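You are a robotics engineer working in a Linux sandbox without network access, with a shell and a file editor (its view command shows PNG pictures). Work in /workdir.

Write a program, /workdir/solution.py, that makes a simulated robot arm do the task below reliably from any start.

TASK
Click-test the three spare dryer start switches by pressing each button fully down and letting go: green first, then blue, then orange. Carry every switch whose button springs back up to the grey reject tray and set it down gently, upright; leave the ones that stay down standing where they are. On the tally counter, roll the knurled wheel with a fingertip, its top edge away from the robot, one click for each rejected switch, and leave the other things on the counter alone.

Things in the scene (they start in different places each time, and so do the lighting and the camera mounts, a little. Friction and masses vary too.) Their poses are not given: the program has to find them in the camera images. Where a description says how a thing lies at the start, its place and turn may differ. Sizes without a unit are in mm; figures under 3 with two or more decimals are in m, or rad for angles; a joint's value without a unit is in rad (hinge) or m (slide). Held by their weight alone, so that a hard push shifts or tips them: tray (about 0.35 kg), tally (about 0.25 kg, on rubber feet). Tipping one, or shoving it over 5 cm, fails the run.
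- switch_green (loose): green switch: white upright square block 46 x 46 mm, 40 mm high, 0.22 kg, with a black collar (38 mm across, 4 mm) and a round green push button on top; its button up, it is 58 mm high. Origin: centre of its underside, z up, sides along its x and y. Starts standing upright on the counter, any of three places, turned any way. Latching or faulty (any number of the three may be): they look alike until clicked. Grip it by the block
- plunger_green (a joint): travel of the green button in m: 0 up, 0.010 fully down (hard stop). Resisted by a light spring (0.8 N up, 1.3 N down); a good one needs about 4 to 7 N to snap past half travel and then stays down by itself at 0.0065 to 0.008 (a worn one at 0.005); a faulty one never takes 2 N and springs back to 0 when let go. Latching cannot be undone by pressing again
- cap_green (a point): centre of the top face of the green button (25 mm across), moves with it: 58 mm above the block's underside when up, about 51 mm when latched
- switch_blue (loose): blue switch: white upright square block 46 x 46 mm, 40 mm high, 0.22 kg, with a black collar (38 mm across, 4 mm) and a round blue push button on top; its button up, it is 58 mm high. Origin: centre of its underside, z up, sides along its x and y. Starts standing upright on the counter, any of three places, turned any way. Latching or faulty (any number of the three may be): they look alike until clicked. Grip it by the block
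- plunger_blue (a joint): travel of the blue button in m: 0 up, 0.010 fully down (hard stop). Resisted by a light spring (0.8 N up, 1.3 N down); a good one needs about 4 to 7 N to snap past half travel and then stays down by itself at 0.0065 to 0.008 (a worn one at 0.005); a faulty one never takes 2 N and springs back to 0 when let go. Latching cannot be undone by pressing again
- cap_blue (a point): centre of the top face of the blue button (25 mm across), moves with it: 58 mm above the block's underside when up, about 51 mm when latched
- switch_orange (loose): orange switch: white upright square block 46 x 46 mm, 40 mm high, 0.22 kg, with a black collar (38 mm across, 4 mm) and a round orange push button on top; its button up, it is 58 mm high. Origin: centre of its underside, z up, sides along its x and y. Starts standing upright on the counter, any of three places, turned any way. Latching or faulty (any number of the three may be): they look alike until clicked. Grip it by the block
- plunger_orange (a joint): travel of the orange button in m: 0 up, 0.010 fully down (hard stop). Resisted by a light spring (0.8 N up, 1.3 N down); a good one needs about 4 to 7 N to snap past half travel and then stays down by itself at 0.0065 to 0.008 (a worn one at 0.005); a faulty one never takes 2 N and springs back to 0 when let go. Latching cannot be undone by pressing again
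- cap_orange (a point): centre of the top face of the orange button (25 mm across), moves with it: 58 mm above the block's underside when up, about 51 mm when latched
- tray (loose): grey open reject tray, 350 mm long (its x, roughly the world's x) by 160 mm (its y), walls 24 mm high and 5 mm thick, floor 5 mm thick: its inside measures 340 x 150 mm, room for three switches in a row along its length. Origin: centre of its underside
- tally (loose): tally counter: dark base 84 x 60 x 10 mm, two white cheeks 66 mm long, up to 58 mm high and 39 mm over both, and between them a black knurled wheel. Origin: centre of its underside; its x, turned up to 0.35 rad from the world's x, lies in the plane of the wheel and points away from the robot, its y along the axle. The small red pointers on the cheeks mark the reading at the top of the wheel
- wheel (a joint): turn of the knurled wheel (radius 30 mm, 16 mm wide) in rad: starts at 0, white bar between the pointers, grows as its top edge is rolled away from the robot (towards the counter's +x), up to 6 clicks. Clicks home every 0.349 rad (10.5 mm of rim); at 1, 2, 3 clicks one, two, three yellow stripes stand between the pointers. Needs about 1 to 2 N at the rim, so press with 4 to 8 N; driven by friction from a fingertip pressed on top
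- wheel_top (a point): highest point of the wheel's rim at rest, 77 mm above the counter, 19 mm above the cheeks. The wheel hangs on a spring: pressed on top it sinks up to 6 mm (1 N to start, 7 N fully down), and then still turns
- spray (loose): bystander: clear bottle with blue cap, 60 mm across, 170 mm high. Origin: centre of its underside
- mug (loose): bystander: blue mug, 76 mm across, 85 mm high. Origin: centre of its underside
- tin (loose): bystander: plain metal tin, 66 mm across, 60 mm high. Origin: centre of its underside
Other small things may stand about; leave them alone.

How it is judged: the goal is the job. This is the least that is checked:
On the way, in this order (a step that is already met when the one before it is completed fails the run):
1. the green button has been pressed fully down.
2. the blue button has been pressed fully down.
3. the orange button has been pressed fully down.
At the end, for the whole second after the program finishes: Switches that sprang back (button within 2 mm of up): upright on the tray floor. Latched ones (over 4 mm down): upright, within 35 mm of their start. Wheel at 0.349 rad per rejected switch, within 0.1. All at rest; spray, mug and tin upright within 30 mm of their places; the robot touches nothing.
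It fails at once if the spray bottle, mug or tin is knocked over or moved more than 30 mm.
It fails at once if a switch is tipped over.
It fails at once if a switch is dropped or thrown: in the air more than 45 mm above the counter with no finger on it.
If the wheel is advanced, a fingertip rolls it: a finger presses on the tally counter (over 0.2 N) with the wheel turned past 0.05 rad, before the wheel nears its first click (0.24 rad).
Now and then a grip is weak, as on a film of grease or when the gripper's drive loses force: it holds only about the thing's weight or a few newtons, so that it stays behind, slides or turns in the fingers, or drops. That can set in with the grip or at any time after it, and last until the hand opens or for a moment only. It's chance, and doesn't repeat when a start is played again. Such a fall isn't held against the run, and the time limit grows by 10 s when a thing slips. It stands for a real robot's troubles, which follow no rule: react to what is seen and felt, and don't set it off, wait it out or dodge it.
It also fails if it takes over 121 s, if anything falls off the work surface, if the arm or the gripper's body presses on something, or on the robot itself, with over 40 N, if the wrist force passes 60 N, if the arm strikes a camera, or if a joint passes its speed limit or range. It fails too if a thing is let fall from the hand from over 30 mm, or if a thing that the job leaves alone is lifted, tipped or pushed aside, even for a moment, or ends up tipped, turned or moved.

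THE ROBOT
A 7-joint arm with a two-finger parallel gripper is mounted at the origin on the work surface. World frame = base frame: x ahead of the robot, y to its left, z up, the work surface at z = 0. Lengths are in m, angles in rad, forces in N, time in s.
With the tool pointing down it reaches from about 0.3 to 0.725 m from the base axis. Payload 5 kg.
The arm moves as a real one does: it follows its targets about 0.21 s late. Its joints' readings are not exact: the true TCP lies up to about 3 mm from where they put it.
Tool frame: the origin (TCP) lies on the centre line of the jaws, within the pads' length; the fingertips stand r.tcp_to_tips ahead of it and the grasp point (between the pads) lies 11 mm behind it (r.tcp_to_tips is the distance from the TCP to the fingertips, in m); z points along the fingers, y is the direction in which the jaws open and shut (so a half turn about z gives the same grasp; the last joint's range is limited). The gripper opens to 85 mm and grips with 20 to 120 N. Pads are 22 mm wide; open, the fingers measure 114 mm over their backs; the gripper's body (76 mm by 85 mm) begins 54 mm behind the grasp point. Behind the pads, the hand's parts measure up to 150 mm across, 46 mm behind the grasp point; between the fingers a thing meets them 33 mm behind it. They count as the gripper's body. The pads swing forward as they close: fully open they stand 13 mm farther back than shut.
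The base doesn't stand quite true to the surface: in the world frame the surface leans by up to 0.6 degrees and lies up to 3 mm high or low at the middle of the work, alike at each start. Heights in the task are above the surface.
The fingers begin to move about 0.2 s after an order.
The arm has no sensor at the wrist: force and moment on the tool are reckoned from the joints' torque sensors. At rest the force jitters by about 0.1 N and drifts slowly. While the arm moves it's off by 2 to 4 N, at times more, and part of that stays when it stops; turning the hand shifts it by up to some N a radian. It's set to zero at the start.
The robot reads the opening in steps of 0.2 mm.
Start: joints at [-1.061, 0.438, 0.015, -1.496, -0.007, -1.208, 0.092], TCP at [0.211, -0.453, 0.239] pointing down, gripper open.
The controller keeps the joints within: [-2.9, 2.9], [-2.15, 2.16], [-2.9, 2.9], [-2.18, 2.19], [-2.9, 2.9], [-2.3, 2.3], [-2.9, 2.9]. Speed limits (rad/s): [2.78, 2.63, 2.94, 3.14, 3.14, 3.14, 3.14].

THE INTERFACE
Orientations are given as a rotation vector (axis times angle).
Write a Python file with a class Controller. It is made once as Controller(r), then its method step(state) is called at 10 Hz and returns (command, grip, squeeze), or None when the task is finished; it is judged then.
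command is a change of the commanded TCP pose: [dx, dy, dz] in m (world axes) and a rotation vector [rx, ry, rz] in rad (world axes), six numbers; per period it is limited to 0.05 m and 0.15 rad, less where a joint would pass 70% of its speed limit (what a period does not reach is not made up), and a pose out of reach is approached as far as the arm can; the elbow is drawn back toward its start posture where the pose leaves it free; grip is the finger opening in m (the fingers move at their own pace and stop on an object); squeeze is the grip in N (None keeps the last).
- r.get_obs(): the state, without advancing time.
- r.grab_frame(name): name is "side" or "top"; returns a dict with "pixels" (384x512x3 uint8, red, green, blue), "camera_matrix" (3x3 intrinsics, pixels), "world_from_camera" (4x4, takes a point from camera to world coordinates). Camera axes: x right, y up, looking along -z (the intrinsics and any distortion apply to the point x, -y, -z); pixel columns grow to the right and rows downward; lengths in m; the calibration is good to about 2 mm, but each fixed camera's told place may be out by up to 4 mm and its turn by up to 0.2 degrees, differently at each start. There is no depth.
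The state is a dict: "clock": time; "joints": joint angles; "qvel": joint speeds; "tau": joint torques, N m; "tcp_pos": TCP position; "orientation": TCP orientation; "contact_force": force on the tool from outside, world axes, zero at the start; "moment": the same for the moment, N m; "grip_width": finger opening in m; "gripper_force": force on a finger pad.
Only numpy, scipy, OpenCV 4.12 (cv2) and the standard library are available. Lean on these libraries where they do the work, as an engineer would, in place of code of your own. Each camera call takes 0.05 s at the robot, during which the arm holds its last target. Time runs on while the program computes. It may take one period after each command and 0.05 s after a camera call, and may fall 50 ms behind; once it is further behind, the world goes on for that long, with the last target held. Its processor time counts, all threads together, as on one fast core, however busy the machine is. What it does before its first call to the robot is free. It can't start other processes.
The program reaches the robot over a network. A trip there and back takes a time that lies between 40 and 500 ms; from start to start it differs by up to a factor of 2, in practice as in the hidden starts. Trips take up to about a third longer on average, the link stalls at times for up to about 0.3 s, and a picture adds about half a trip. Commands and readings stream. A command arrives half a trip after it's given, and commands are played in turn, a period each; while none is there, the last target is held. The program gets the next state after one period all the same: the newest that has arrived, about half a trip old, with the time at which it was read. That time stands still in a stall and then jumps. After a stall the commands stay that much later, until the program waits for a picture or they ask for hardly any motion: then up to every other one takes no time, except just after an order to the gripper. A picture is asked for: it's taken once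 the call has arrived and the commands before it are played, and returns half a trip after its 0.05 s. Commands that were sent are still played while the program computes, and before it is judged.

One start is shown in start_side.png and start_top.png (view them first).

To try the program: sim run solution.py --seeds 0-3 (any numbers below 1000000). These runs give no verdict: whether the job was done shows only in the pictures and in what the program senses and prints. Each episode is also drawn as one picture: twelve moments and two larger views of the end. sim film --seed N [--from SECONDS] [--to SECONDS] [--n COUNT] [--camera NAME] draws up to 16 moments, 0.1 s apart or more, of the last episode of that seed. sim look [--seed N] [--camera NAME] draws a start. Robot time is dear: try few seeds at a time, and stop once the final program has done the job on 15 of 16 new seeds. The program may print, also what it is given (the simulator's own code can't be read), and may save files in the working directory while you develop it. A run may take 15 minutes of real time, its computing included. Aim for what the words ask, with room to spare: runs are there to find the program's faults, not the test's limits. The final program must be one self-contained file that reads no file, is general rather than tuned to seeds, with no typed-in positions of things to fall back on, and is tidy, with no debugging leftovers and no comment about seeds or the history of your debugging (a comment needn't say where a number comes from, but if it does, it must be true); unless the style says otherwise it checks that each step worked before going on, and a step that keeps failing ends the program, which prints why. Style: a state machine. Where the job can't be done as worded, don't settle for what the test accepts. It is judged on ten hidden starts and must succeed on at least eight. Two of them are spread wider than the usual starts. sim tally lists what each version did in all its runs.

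View /workdir/start_side.png

View /workdir/start_top.png

```bash
cd /workdir; ls -la; sim --help; sim run --help; sim look --help; sim film --help; nproc; python3 -c "import cv2,scipy;print(cv2.__version__,scipy.__version__)"
```

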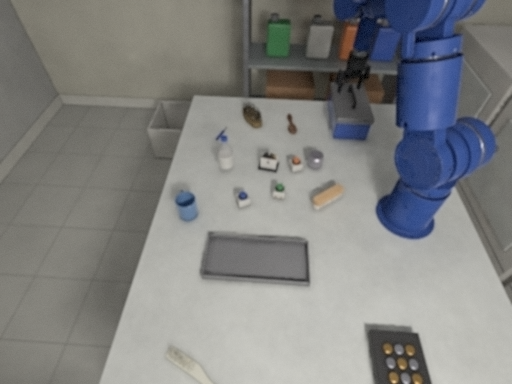

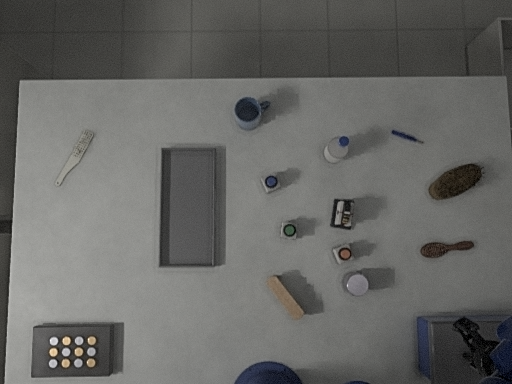

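```text
total 500
drwxr-xr-x  3 agent agent   4096 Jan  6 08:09 .
drwxr-xr-x 23 root  root    4096 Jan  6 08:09 ..
drwxr-xr-x  2 agent agent   4096 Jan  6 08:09 pics
-rw-r--r--  1 agent agent 236175 Jan  1  1970 start_side.png
-rw-r--r--  1 agent agent 261747 Jan  1  1970 start_top.png
usage: sim [-h] {run,look,film,tally} ...

positional arguments:
  {run,look,film,tally}

options:
  -h, --help            show this help message and exit
usage: sim run [-h] [--seeds SEEDS] [--film] program

positional arguments:
  program

options:
  -h, --help     show this help message and exit
  --seeds SEEDS
  --film
usage: sim look [-h] [--seed SEED] [--camera CAMERA]

options:
  -h, --help       show this help message and exit
  --seed SEED
  --camera CAMERA
usage: sim film [-h] [--seed SEED] [--from START] [--to STOP] [--n N]
                [--camera CAMERA]

options:
  -h, --help       show this help message and exit
  --seed SEED
  --from START
  --to STOP
  --n N
  --camera CAMERA
4
4.12.0 1.16.1
```

```bash
cd /workdir; mkdir -p data; cat > grab.py <<'E'
import numpy as np, pickle, time, os
class Controller:
    def __init__(s,r):
        s.r=r
        print([a for a in dir(r) if not a.startswith('_')], r.tcp_to_tips)
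        o=r.get_obs(); print(o)
        d={'obs':o}
        for n in ('top','side'):
            d[n]=[]
            for i in range(4):
                d[n].append(r.grab_frame(n)); print(r.get_obs()['clock'])
            print({k:v for k,v in d[n][0].items() if k!='pixels'})
        k=len(os.listdir('/workdir/data'))
        pickle.dump(d,open('/workdir/data/g%d_%d.pkl'%(k,os.getpid()),'wb'))
    def step(s,st): return None
E
sim run grab.py --seeds 0-0; ls data pics; sim tally; sim look --seed 1; ls pics
```

```text
seed 0: ran (5.63 s)
  peaks (forces smoothed over 0.04 s; joint_speed as a share of its limit): {'wrist_N': 0.08, 'joint_speed': 0.0}
  printed:
    ['Unreachable', 'get_obs', 'grab_frame', 'tcp_to_tips'] 0.008
    {'clock': 0.0, 'joints': array([-1.06071205,  0.43812951,  0.0151177 , -1.49680623, -0.0067143 ,
           -1.20804056,  0.09173005]), 'qvel': array([-6.79184968e-04, -3.76045401e-04, -6.02294945e-04,  2.73980124e-05,
            3.12052547e-04,  7.94377844e-04, -1.82823348e-05]), 'tau': array([-2.46864898e-01, -5.23932324e+01, -3.60021924e+00,  1.89253381e+01,
           -1.12707632e+00, -1.36803140e-02,  5.24414480e-03]), 'tcp_pos': array([ 0.21050484, -0.45311374,  0.23877881]), 'orientation': array([-2.64776154e+00,  1.68948021e+00,  1.75814192e-03]), 'contact_force': array([0., 0., 0.]), 'moment': array([-0.00287144, -0.00185735, -0.0043191 ]), 'gripper_force': 0.0, 'grip_width': 0.08547}
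    0.3667
    0.9167
    1.4417
    2.0
    {'camera_matrix': array([[413.40338303,   0.        , 265.5329085 ],
           [  0.        , 413.40338303, 196.24986209],
           [  0.        ,   0.        ,   1.        ]]), 'world_from_camera': array([[-5.92341620e-03,  9.92682342e-01, -1.20609621e-01,
             4.46085448e-01],
           [-9.99982073e-01, -5.77453566e-03,  1.58387389e-03,
            -1.11168751e-02],
           [ 8.75819082e-04,  1.20616841e-01,  9.92698751e-01,
             1.20718349e+00],
           [ 0.00000000e+00,  0.00000000e+00,  0.00000000e+00,
             1.00000000e+00]])}
    2.55
    3.0583
    3.5833
    4.1833
    {'camera_matrix': array([[313.32063438,   0.        , 252.14070552],
           [  0.        , 313.32063438, 192.00580291],
           [  0.        ,   0.        ,   1.        ]]), 'world_from_camera': array([[-0.99628611,  0.07025669, -0.04977939,  0.52875234],
           [-0.08576095, -0.7580778 ,  0.64650066,  0.72591635],
           [ 0.00768434,  0.64836875,  0.76128766,  0.94330565],
           [ 0.        ,  0.        ,  0.        ,  1.        ]])}
1 run
data:
g0_883.pkl

pics:
version 1, grab.py: 1 runs, on seeds 0; peak wrist force 0 N, highest fall 0 mm, largest shift of a thing to be left alone 0 mm
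The program as it stands hasn't run.
picture: /workdir/pics/look_1.png
look_1.png
```

```bash
cd /workdir; python3 -c "
import pickle,cv2,numpy as np,glob
d=pickle.load(open(glob.glob('data/*.pkl')[0],'rb'))
for n,(x0,y0,x1,y1) in (('top',(140,90,400,330)),('side',(160,110,380,300))):
    a=d[n][0]['pixels'][y0:y1,x0:x1,::-1]; b=np.mean([f['pixels'] for f in d[n]],0).astype('uint8')[y0:y1,x0:x1,::-1]
    print(np.std([f['pixels'] for f in d[n]],0).mean())
    cv2.imwrite('pics/%s.png'%n,cv2.resize(b,None,fx=5,fy=5,interpolation=cv2.INTER_CUBIC))
print(cv2.imread('pics/look_1.png').shape)
"; for s in 2 3 4 5 6 7 8 9; do sim look --seed $s; done
```

View /workdir/pics/top.png

View /workdir/pics/side.png

View /workdir/pics/look_1.png

```text
1.9179517456640365
1.315247952638832
(384, 512, 3)
picture: /workdir/pics/look_2.png
picture: /workdir/pics/look_3.png
picture: /workdir/pics/look_4.png
picture: /workdir/pics/look_5.png
picture: /workdir/pics/look_6.png
picture: /workdir/pics/look_7.png
picture: /workdir/pics/look_8.png
picture: /workdir/pics/look_9.png
```

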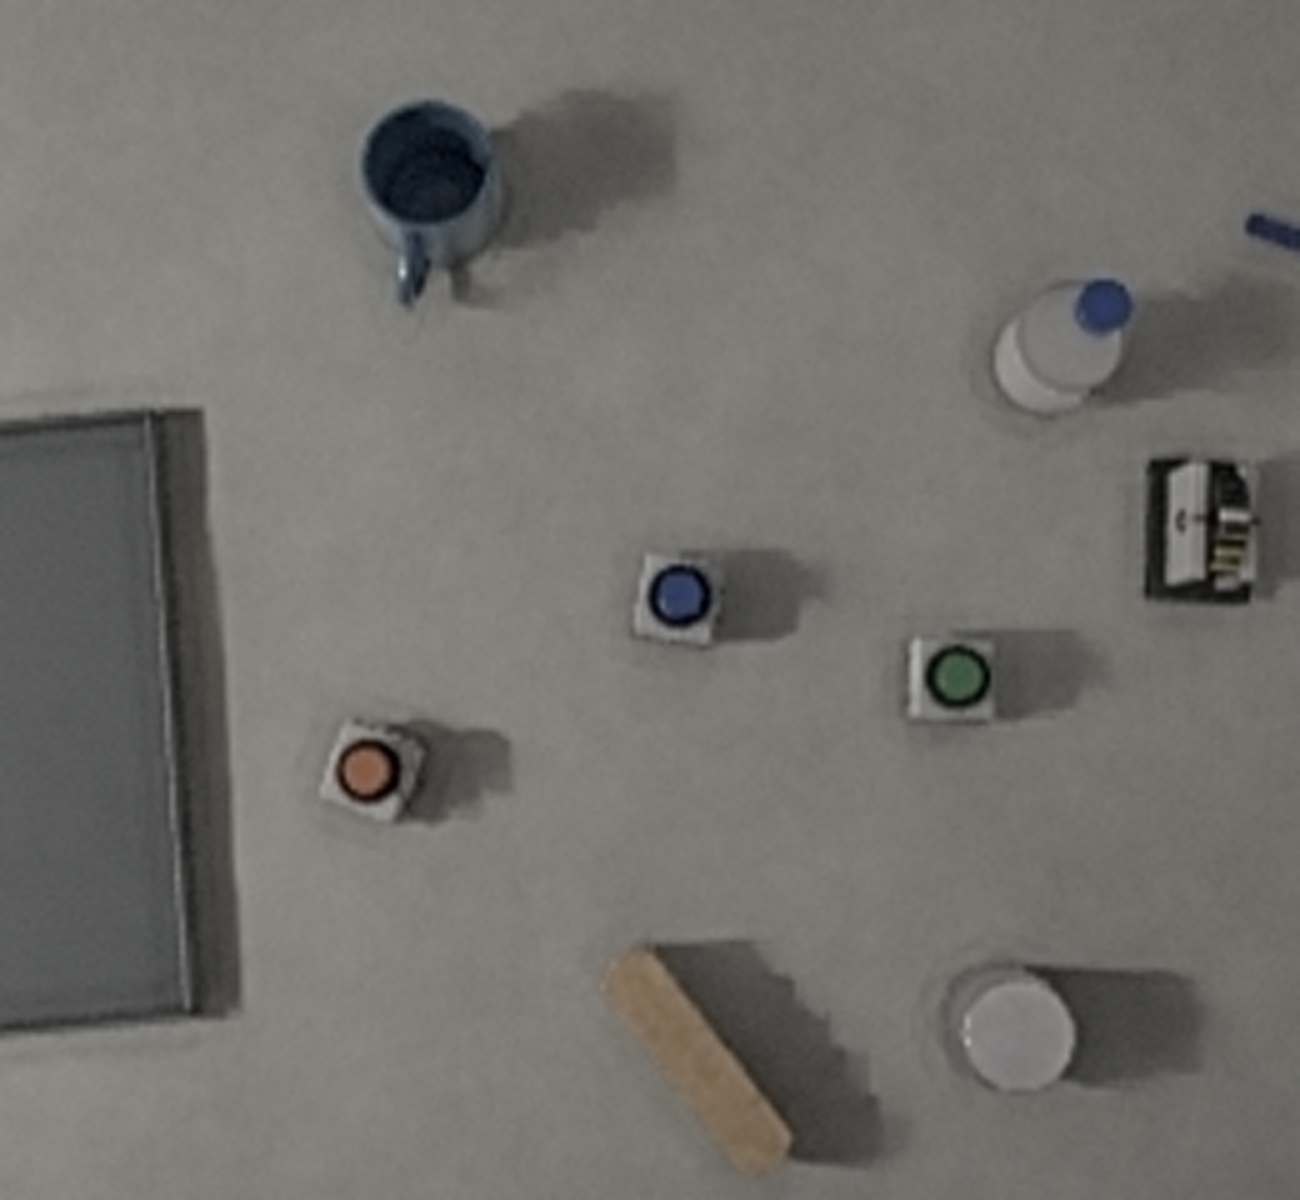

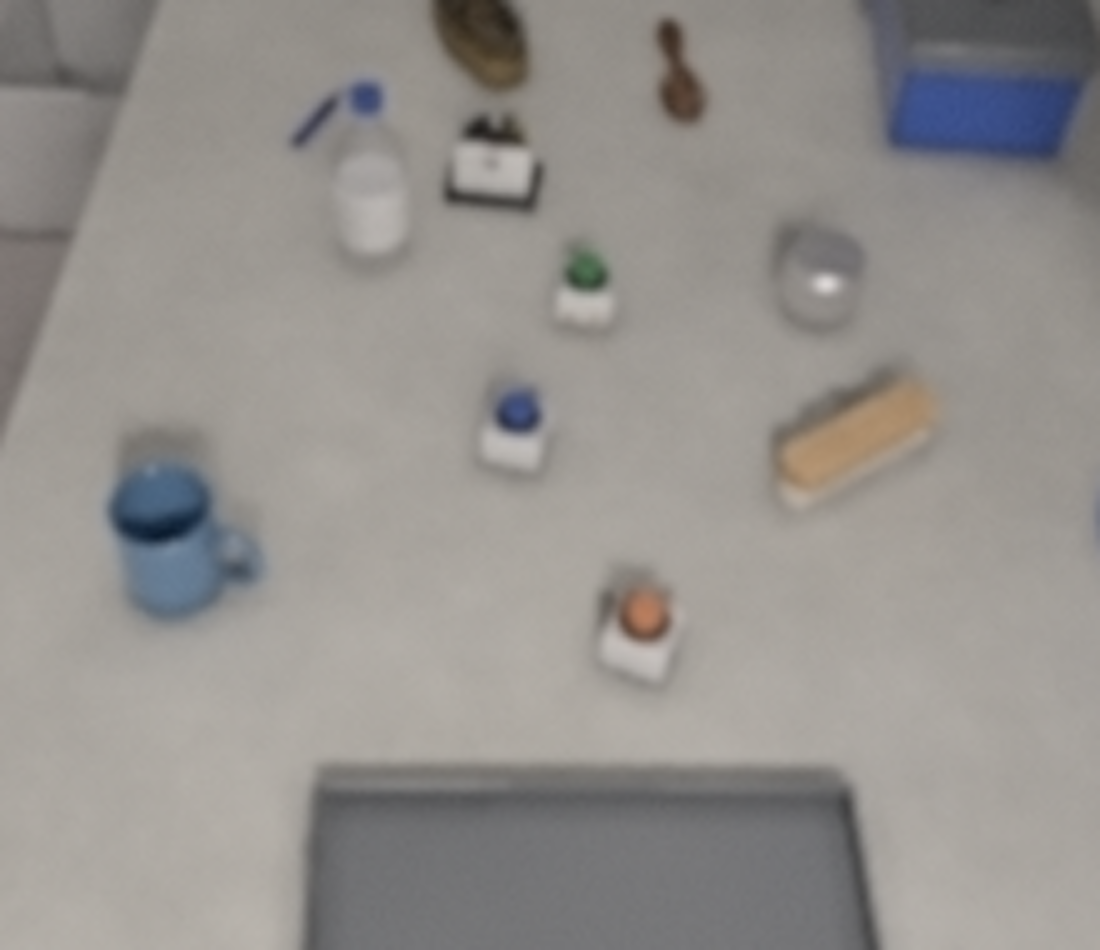

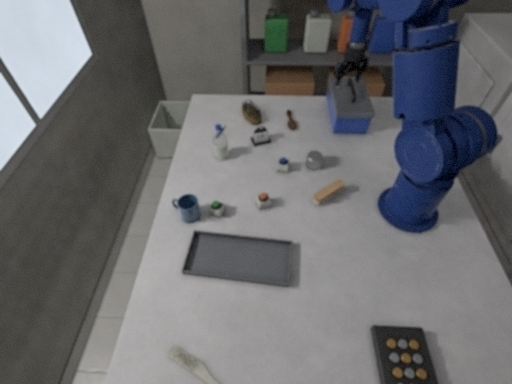

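```bash
cd /workdir; for s in $(seq 1 16); do sim look --seed $s --camera top >/dev/null; done; ls pics; python3 -c "
import cv2,numpy as np,glob
fs=['pics/look_%d.png'%s for s in range(1,17)]
import os
fs=[f.replace('.png','_top.png') if os.path.exists(f.replace('.png','_top.png')) else f for f in fs]
ims=[cv2.resize(cv2.imread(f)[60:350,110:450],None,fx=1.5,fy=1.5,interpolation=cv2.INTER_CUBIC) for f in fs]
cv2.imwrite('pics/m.png',np.vstack([np.hstack(ims[i:i+4]) for i in range(0,16,4)]))"
```

View /workdir/pics/m.png

```text
look_1.png
look_10.png
look_11.png
look_12.png
look_13.png
look_14.png
look_15.png
look_16.png
look_17.png
look_18.png
look_19.png
look_2.png
look_20.png
look_21.png
look_22.png
look_23.png
look_24.png
look_25.png
look_3.png
look_4.png
look_5.png
look_6.png
look_7.png
look_8.png
look_9.png
side.png
top.png
```

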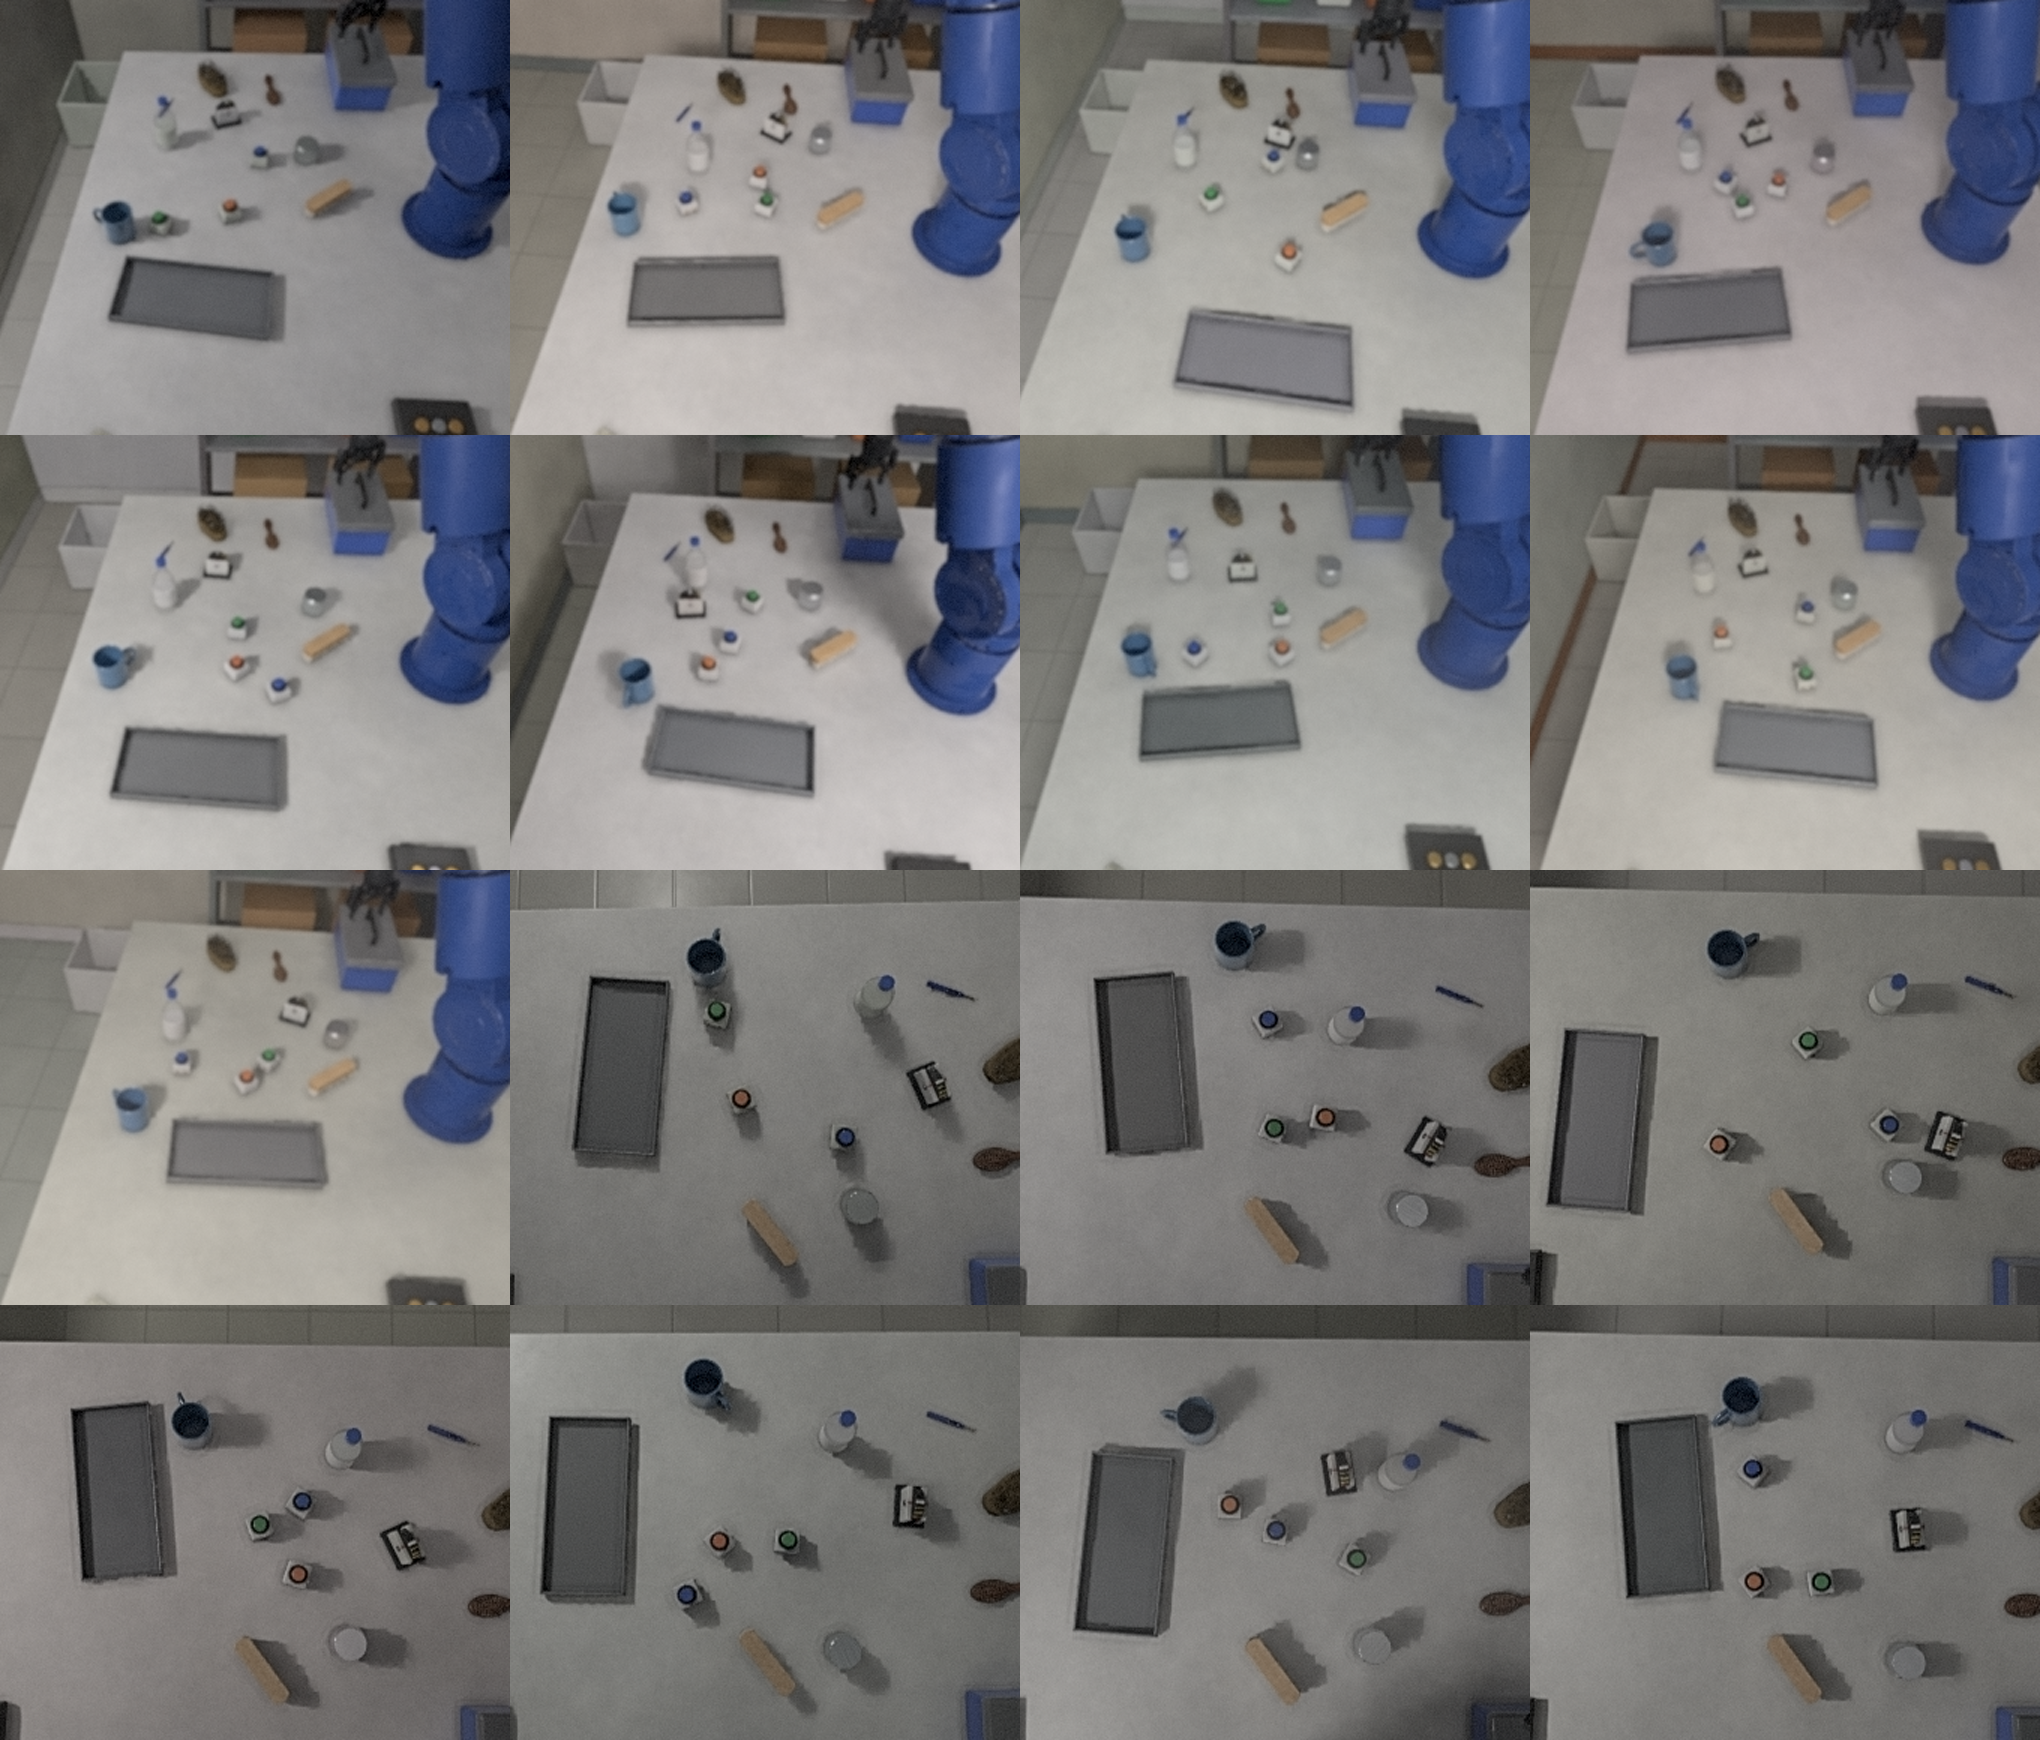

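```bash
cd /workdir; mv data/*.pkl data/s0.pkl; cat > grab.py <<'E'
import numpy as np, pickle
class Controller:
    def __init__(s,r):
        d={n:[r.grab_frame(n) for i in range(2)] for n in ('top','side')}
        print(r.get_obs()['clock'])
        pickle.dump(d,open('/workdir/data/last.pkl','wb'))
    def step(s,st): return None
E
for s in $(seq 1 19); do sim run grab.py --seeds $s | head -1; mv data/last.pkl data/s$s.pkl; done; python3 -c "
import pickle,cv2,numpy as np
np.set_printoptions(precision=3,suppress=True)
for s in range(20):
    d=pickle.load(open('data/s%d.pkl'%s,'rb'))
    print(s,[ (d[n][0]['camera_matrix'][[0,0,1],[0,2,2]],d[n][0]['world_from_camera'][:3,3]) for n in ('top','side')])
"
```

```text
seed 1: ran (2.53 s)
seed 2: ran (3.03 s)
seed 3: ran (2.97 s)
seed 4: ran (3.23 s)
seed 5: ran (2.74 s)
seed 6: ran (2.85 s)
seed 7: ran (2.55 s)
seed 8: ran (2.93 s)
seed 9: ran (2.72 s)
seed 10: ran (3.45 s)
seed 11: ran (3.35 s)
seed 12: ran (2.61 s)
seed 13: ran (2.74 s)
seed 14: ran (3.23 s)
seed 15: ran (2.7 s)
seed 16: ran (2.7 s)
seed 17: ran (3.04 s)
seed 18: ran (2.83 s)
seed 19: ran (2.72 s)
0 [(array([413.403, 265.533, 196.25 ]), array([ 0.446, -0.011,  1.207])), (array([313.321, 252.141, 192.006]), array([0.529, 0.726, 0.943]))]
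1 [(array([413.403, 265.533, 196.25 ]), array([ 0.431, -0.001,  1.23 ])), (array([313.321, 252.141, 192.006]), array([0.528, 0.74 , 0.957]))]
2 [(array([413.403, 265.533, 196.25 ]), array([0.441, 0.017, 1.233])), (array([313.321, 252.141, 192.006]), array([0.524, 0.743, 0.979]))]
3 [(array([413.403, 265.533, 196.25 ]), array([ 0.454, -0.   ,  1.234])), (array([313.321, 252.141, 192.006]), array([0.508, 0.748, 0.943]))]
4 [(array([413.403, 265.533, 196.25 ]), array([ 0.432, -0.014,  1.234])), (array([313.321, 252.141, 192.006]), array([0.544, 0.714, 0.972]))]
5 [(array([413.403, 265.533, 196.25 ]), array([0.44 , 0.011, 1.221])), (array([313.321, 252.141, 192.006]), array([0.512, 0.737, 0.962]))]
6 [(array([413.403, 265.533, 196.25 ]), array([ 0.468, -0.015,  1.222])), (array([313.321, 252.141, 192.006]), array([0.53 , 0.725, 0.955]))]
7 [(array([413.403, 265.533, 196.25 ]), array([ 0.428, -0.01 ,  1.213])), (array([313.321, 252.141, 192.006]), array([0.511, 0.721, 0.962]))]
8 [(array([413.403, 265.533, 196.25 ]), array([0.462, 0.009, 1.224])), (array([313.321, 252.141, 192.006]), array([0.544, 0.729, 0.981]))]
9 [(array([413.403, 265.533, 196.25 ]), array([ 0.439, -0.002,  1.234])), (array([313.321, 252.141, 192.006]), array([0.542, 0.742, 0.967]))]
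10 [(array([413.403, 265.533, 196.25 ]), array([ 0.467, -0.009,  1.24 ])), (array([313.321, 252.141, 192.006]), array([0.546, 0.743, 0.981]))]
11 [(array([413.403, 265.533, 196.25 ]), array([ 0.438, -0.009,  1.24 ])), (array([313.321, 252.141, 192.006]), array([0.535, 0.724, 0.984]))]
12 [(array([413.403, 265.533, 196.25 ]), array([0.451, 0.006, 1.223])), (array([313.321, 252.141, 192.006]), array([0.512, 0.744, 0.974]))]
13 [(array([413.403, 265.533, 196.25 ]), array([ 0.464, -0.004,  1.235])), (array([313.321, 252.141, 192.006]), array([0.515, 0.732, 0.972]))]
14 [(array([413.403, 265.533, 196.25 ]), array([ 0.461, -0.003,  1.226])), (array([313.321, 252.141, 192.006]), array([0.52 , 0.723, 0.961]))]
15 [(array([413.403, 265.533, 196.25 ]), array([0.436, 0.004, 1.234])), (array([313.321, 252.141, 192.006]), array([0.524, 0.736, 0.973]))]
16 [(array([413.403, 265.533, 196.25 ]), array([ 0.442, -0.023,  1.231])), (array([313.321, 252.141, 192.006]), array([0.546, 0.715, 0.948]))]
17 [(array([413.403, 265.533, 196.25 ]), array([0.469, 0.01 , 1.22 ])), (array([313.321, 252.141, 192.006]), array([0.525, 0.718, 0.945]))]
18 [(array([413.403, 265.533, 196.25 ]), array([ 0.45 , -0.018,  1.234])), (array([313.321, 252.141, 192.006]), array([0.518, 0.735, 0.976]))]
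19 [(array([413.403, 265.533, 196.25 ]), array([ 0.462, -0.01 ,  1.229])), (array([313.321, 252.141, 192.006]), array([0.526, 0.725, 0.967]))]
```

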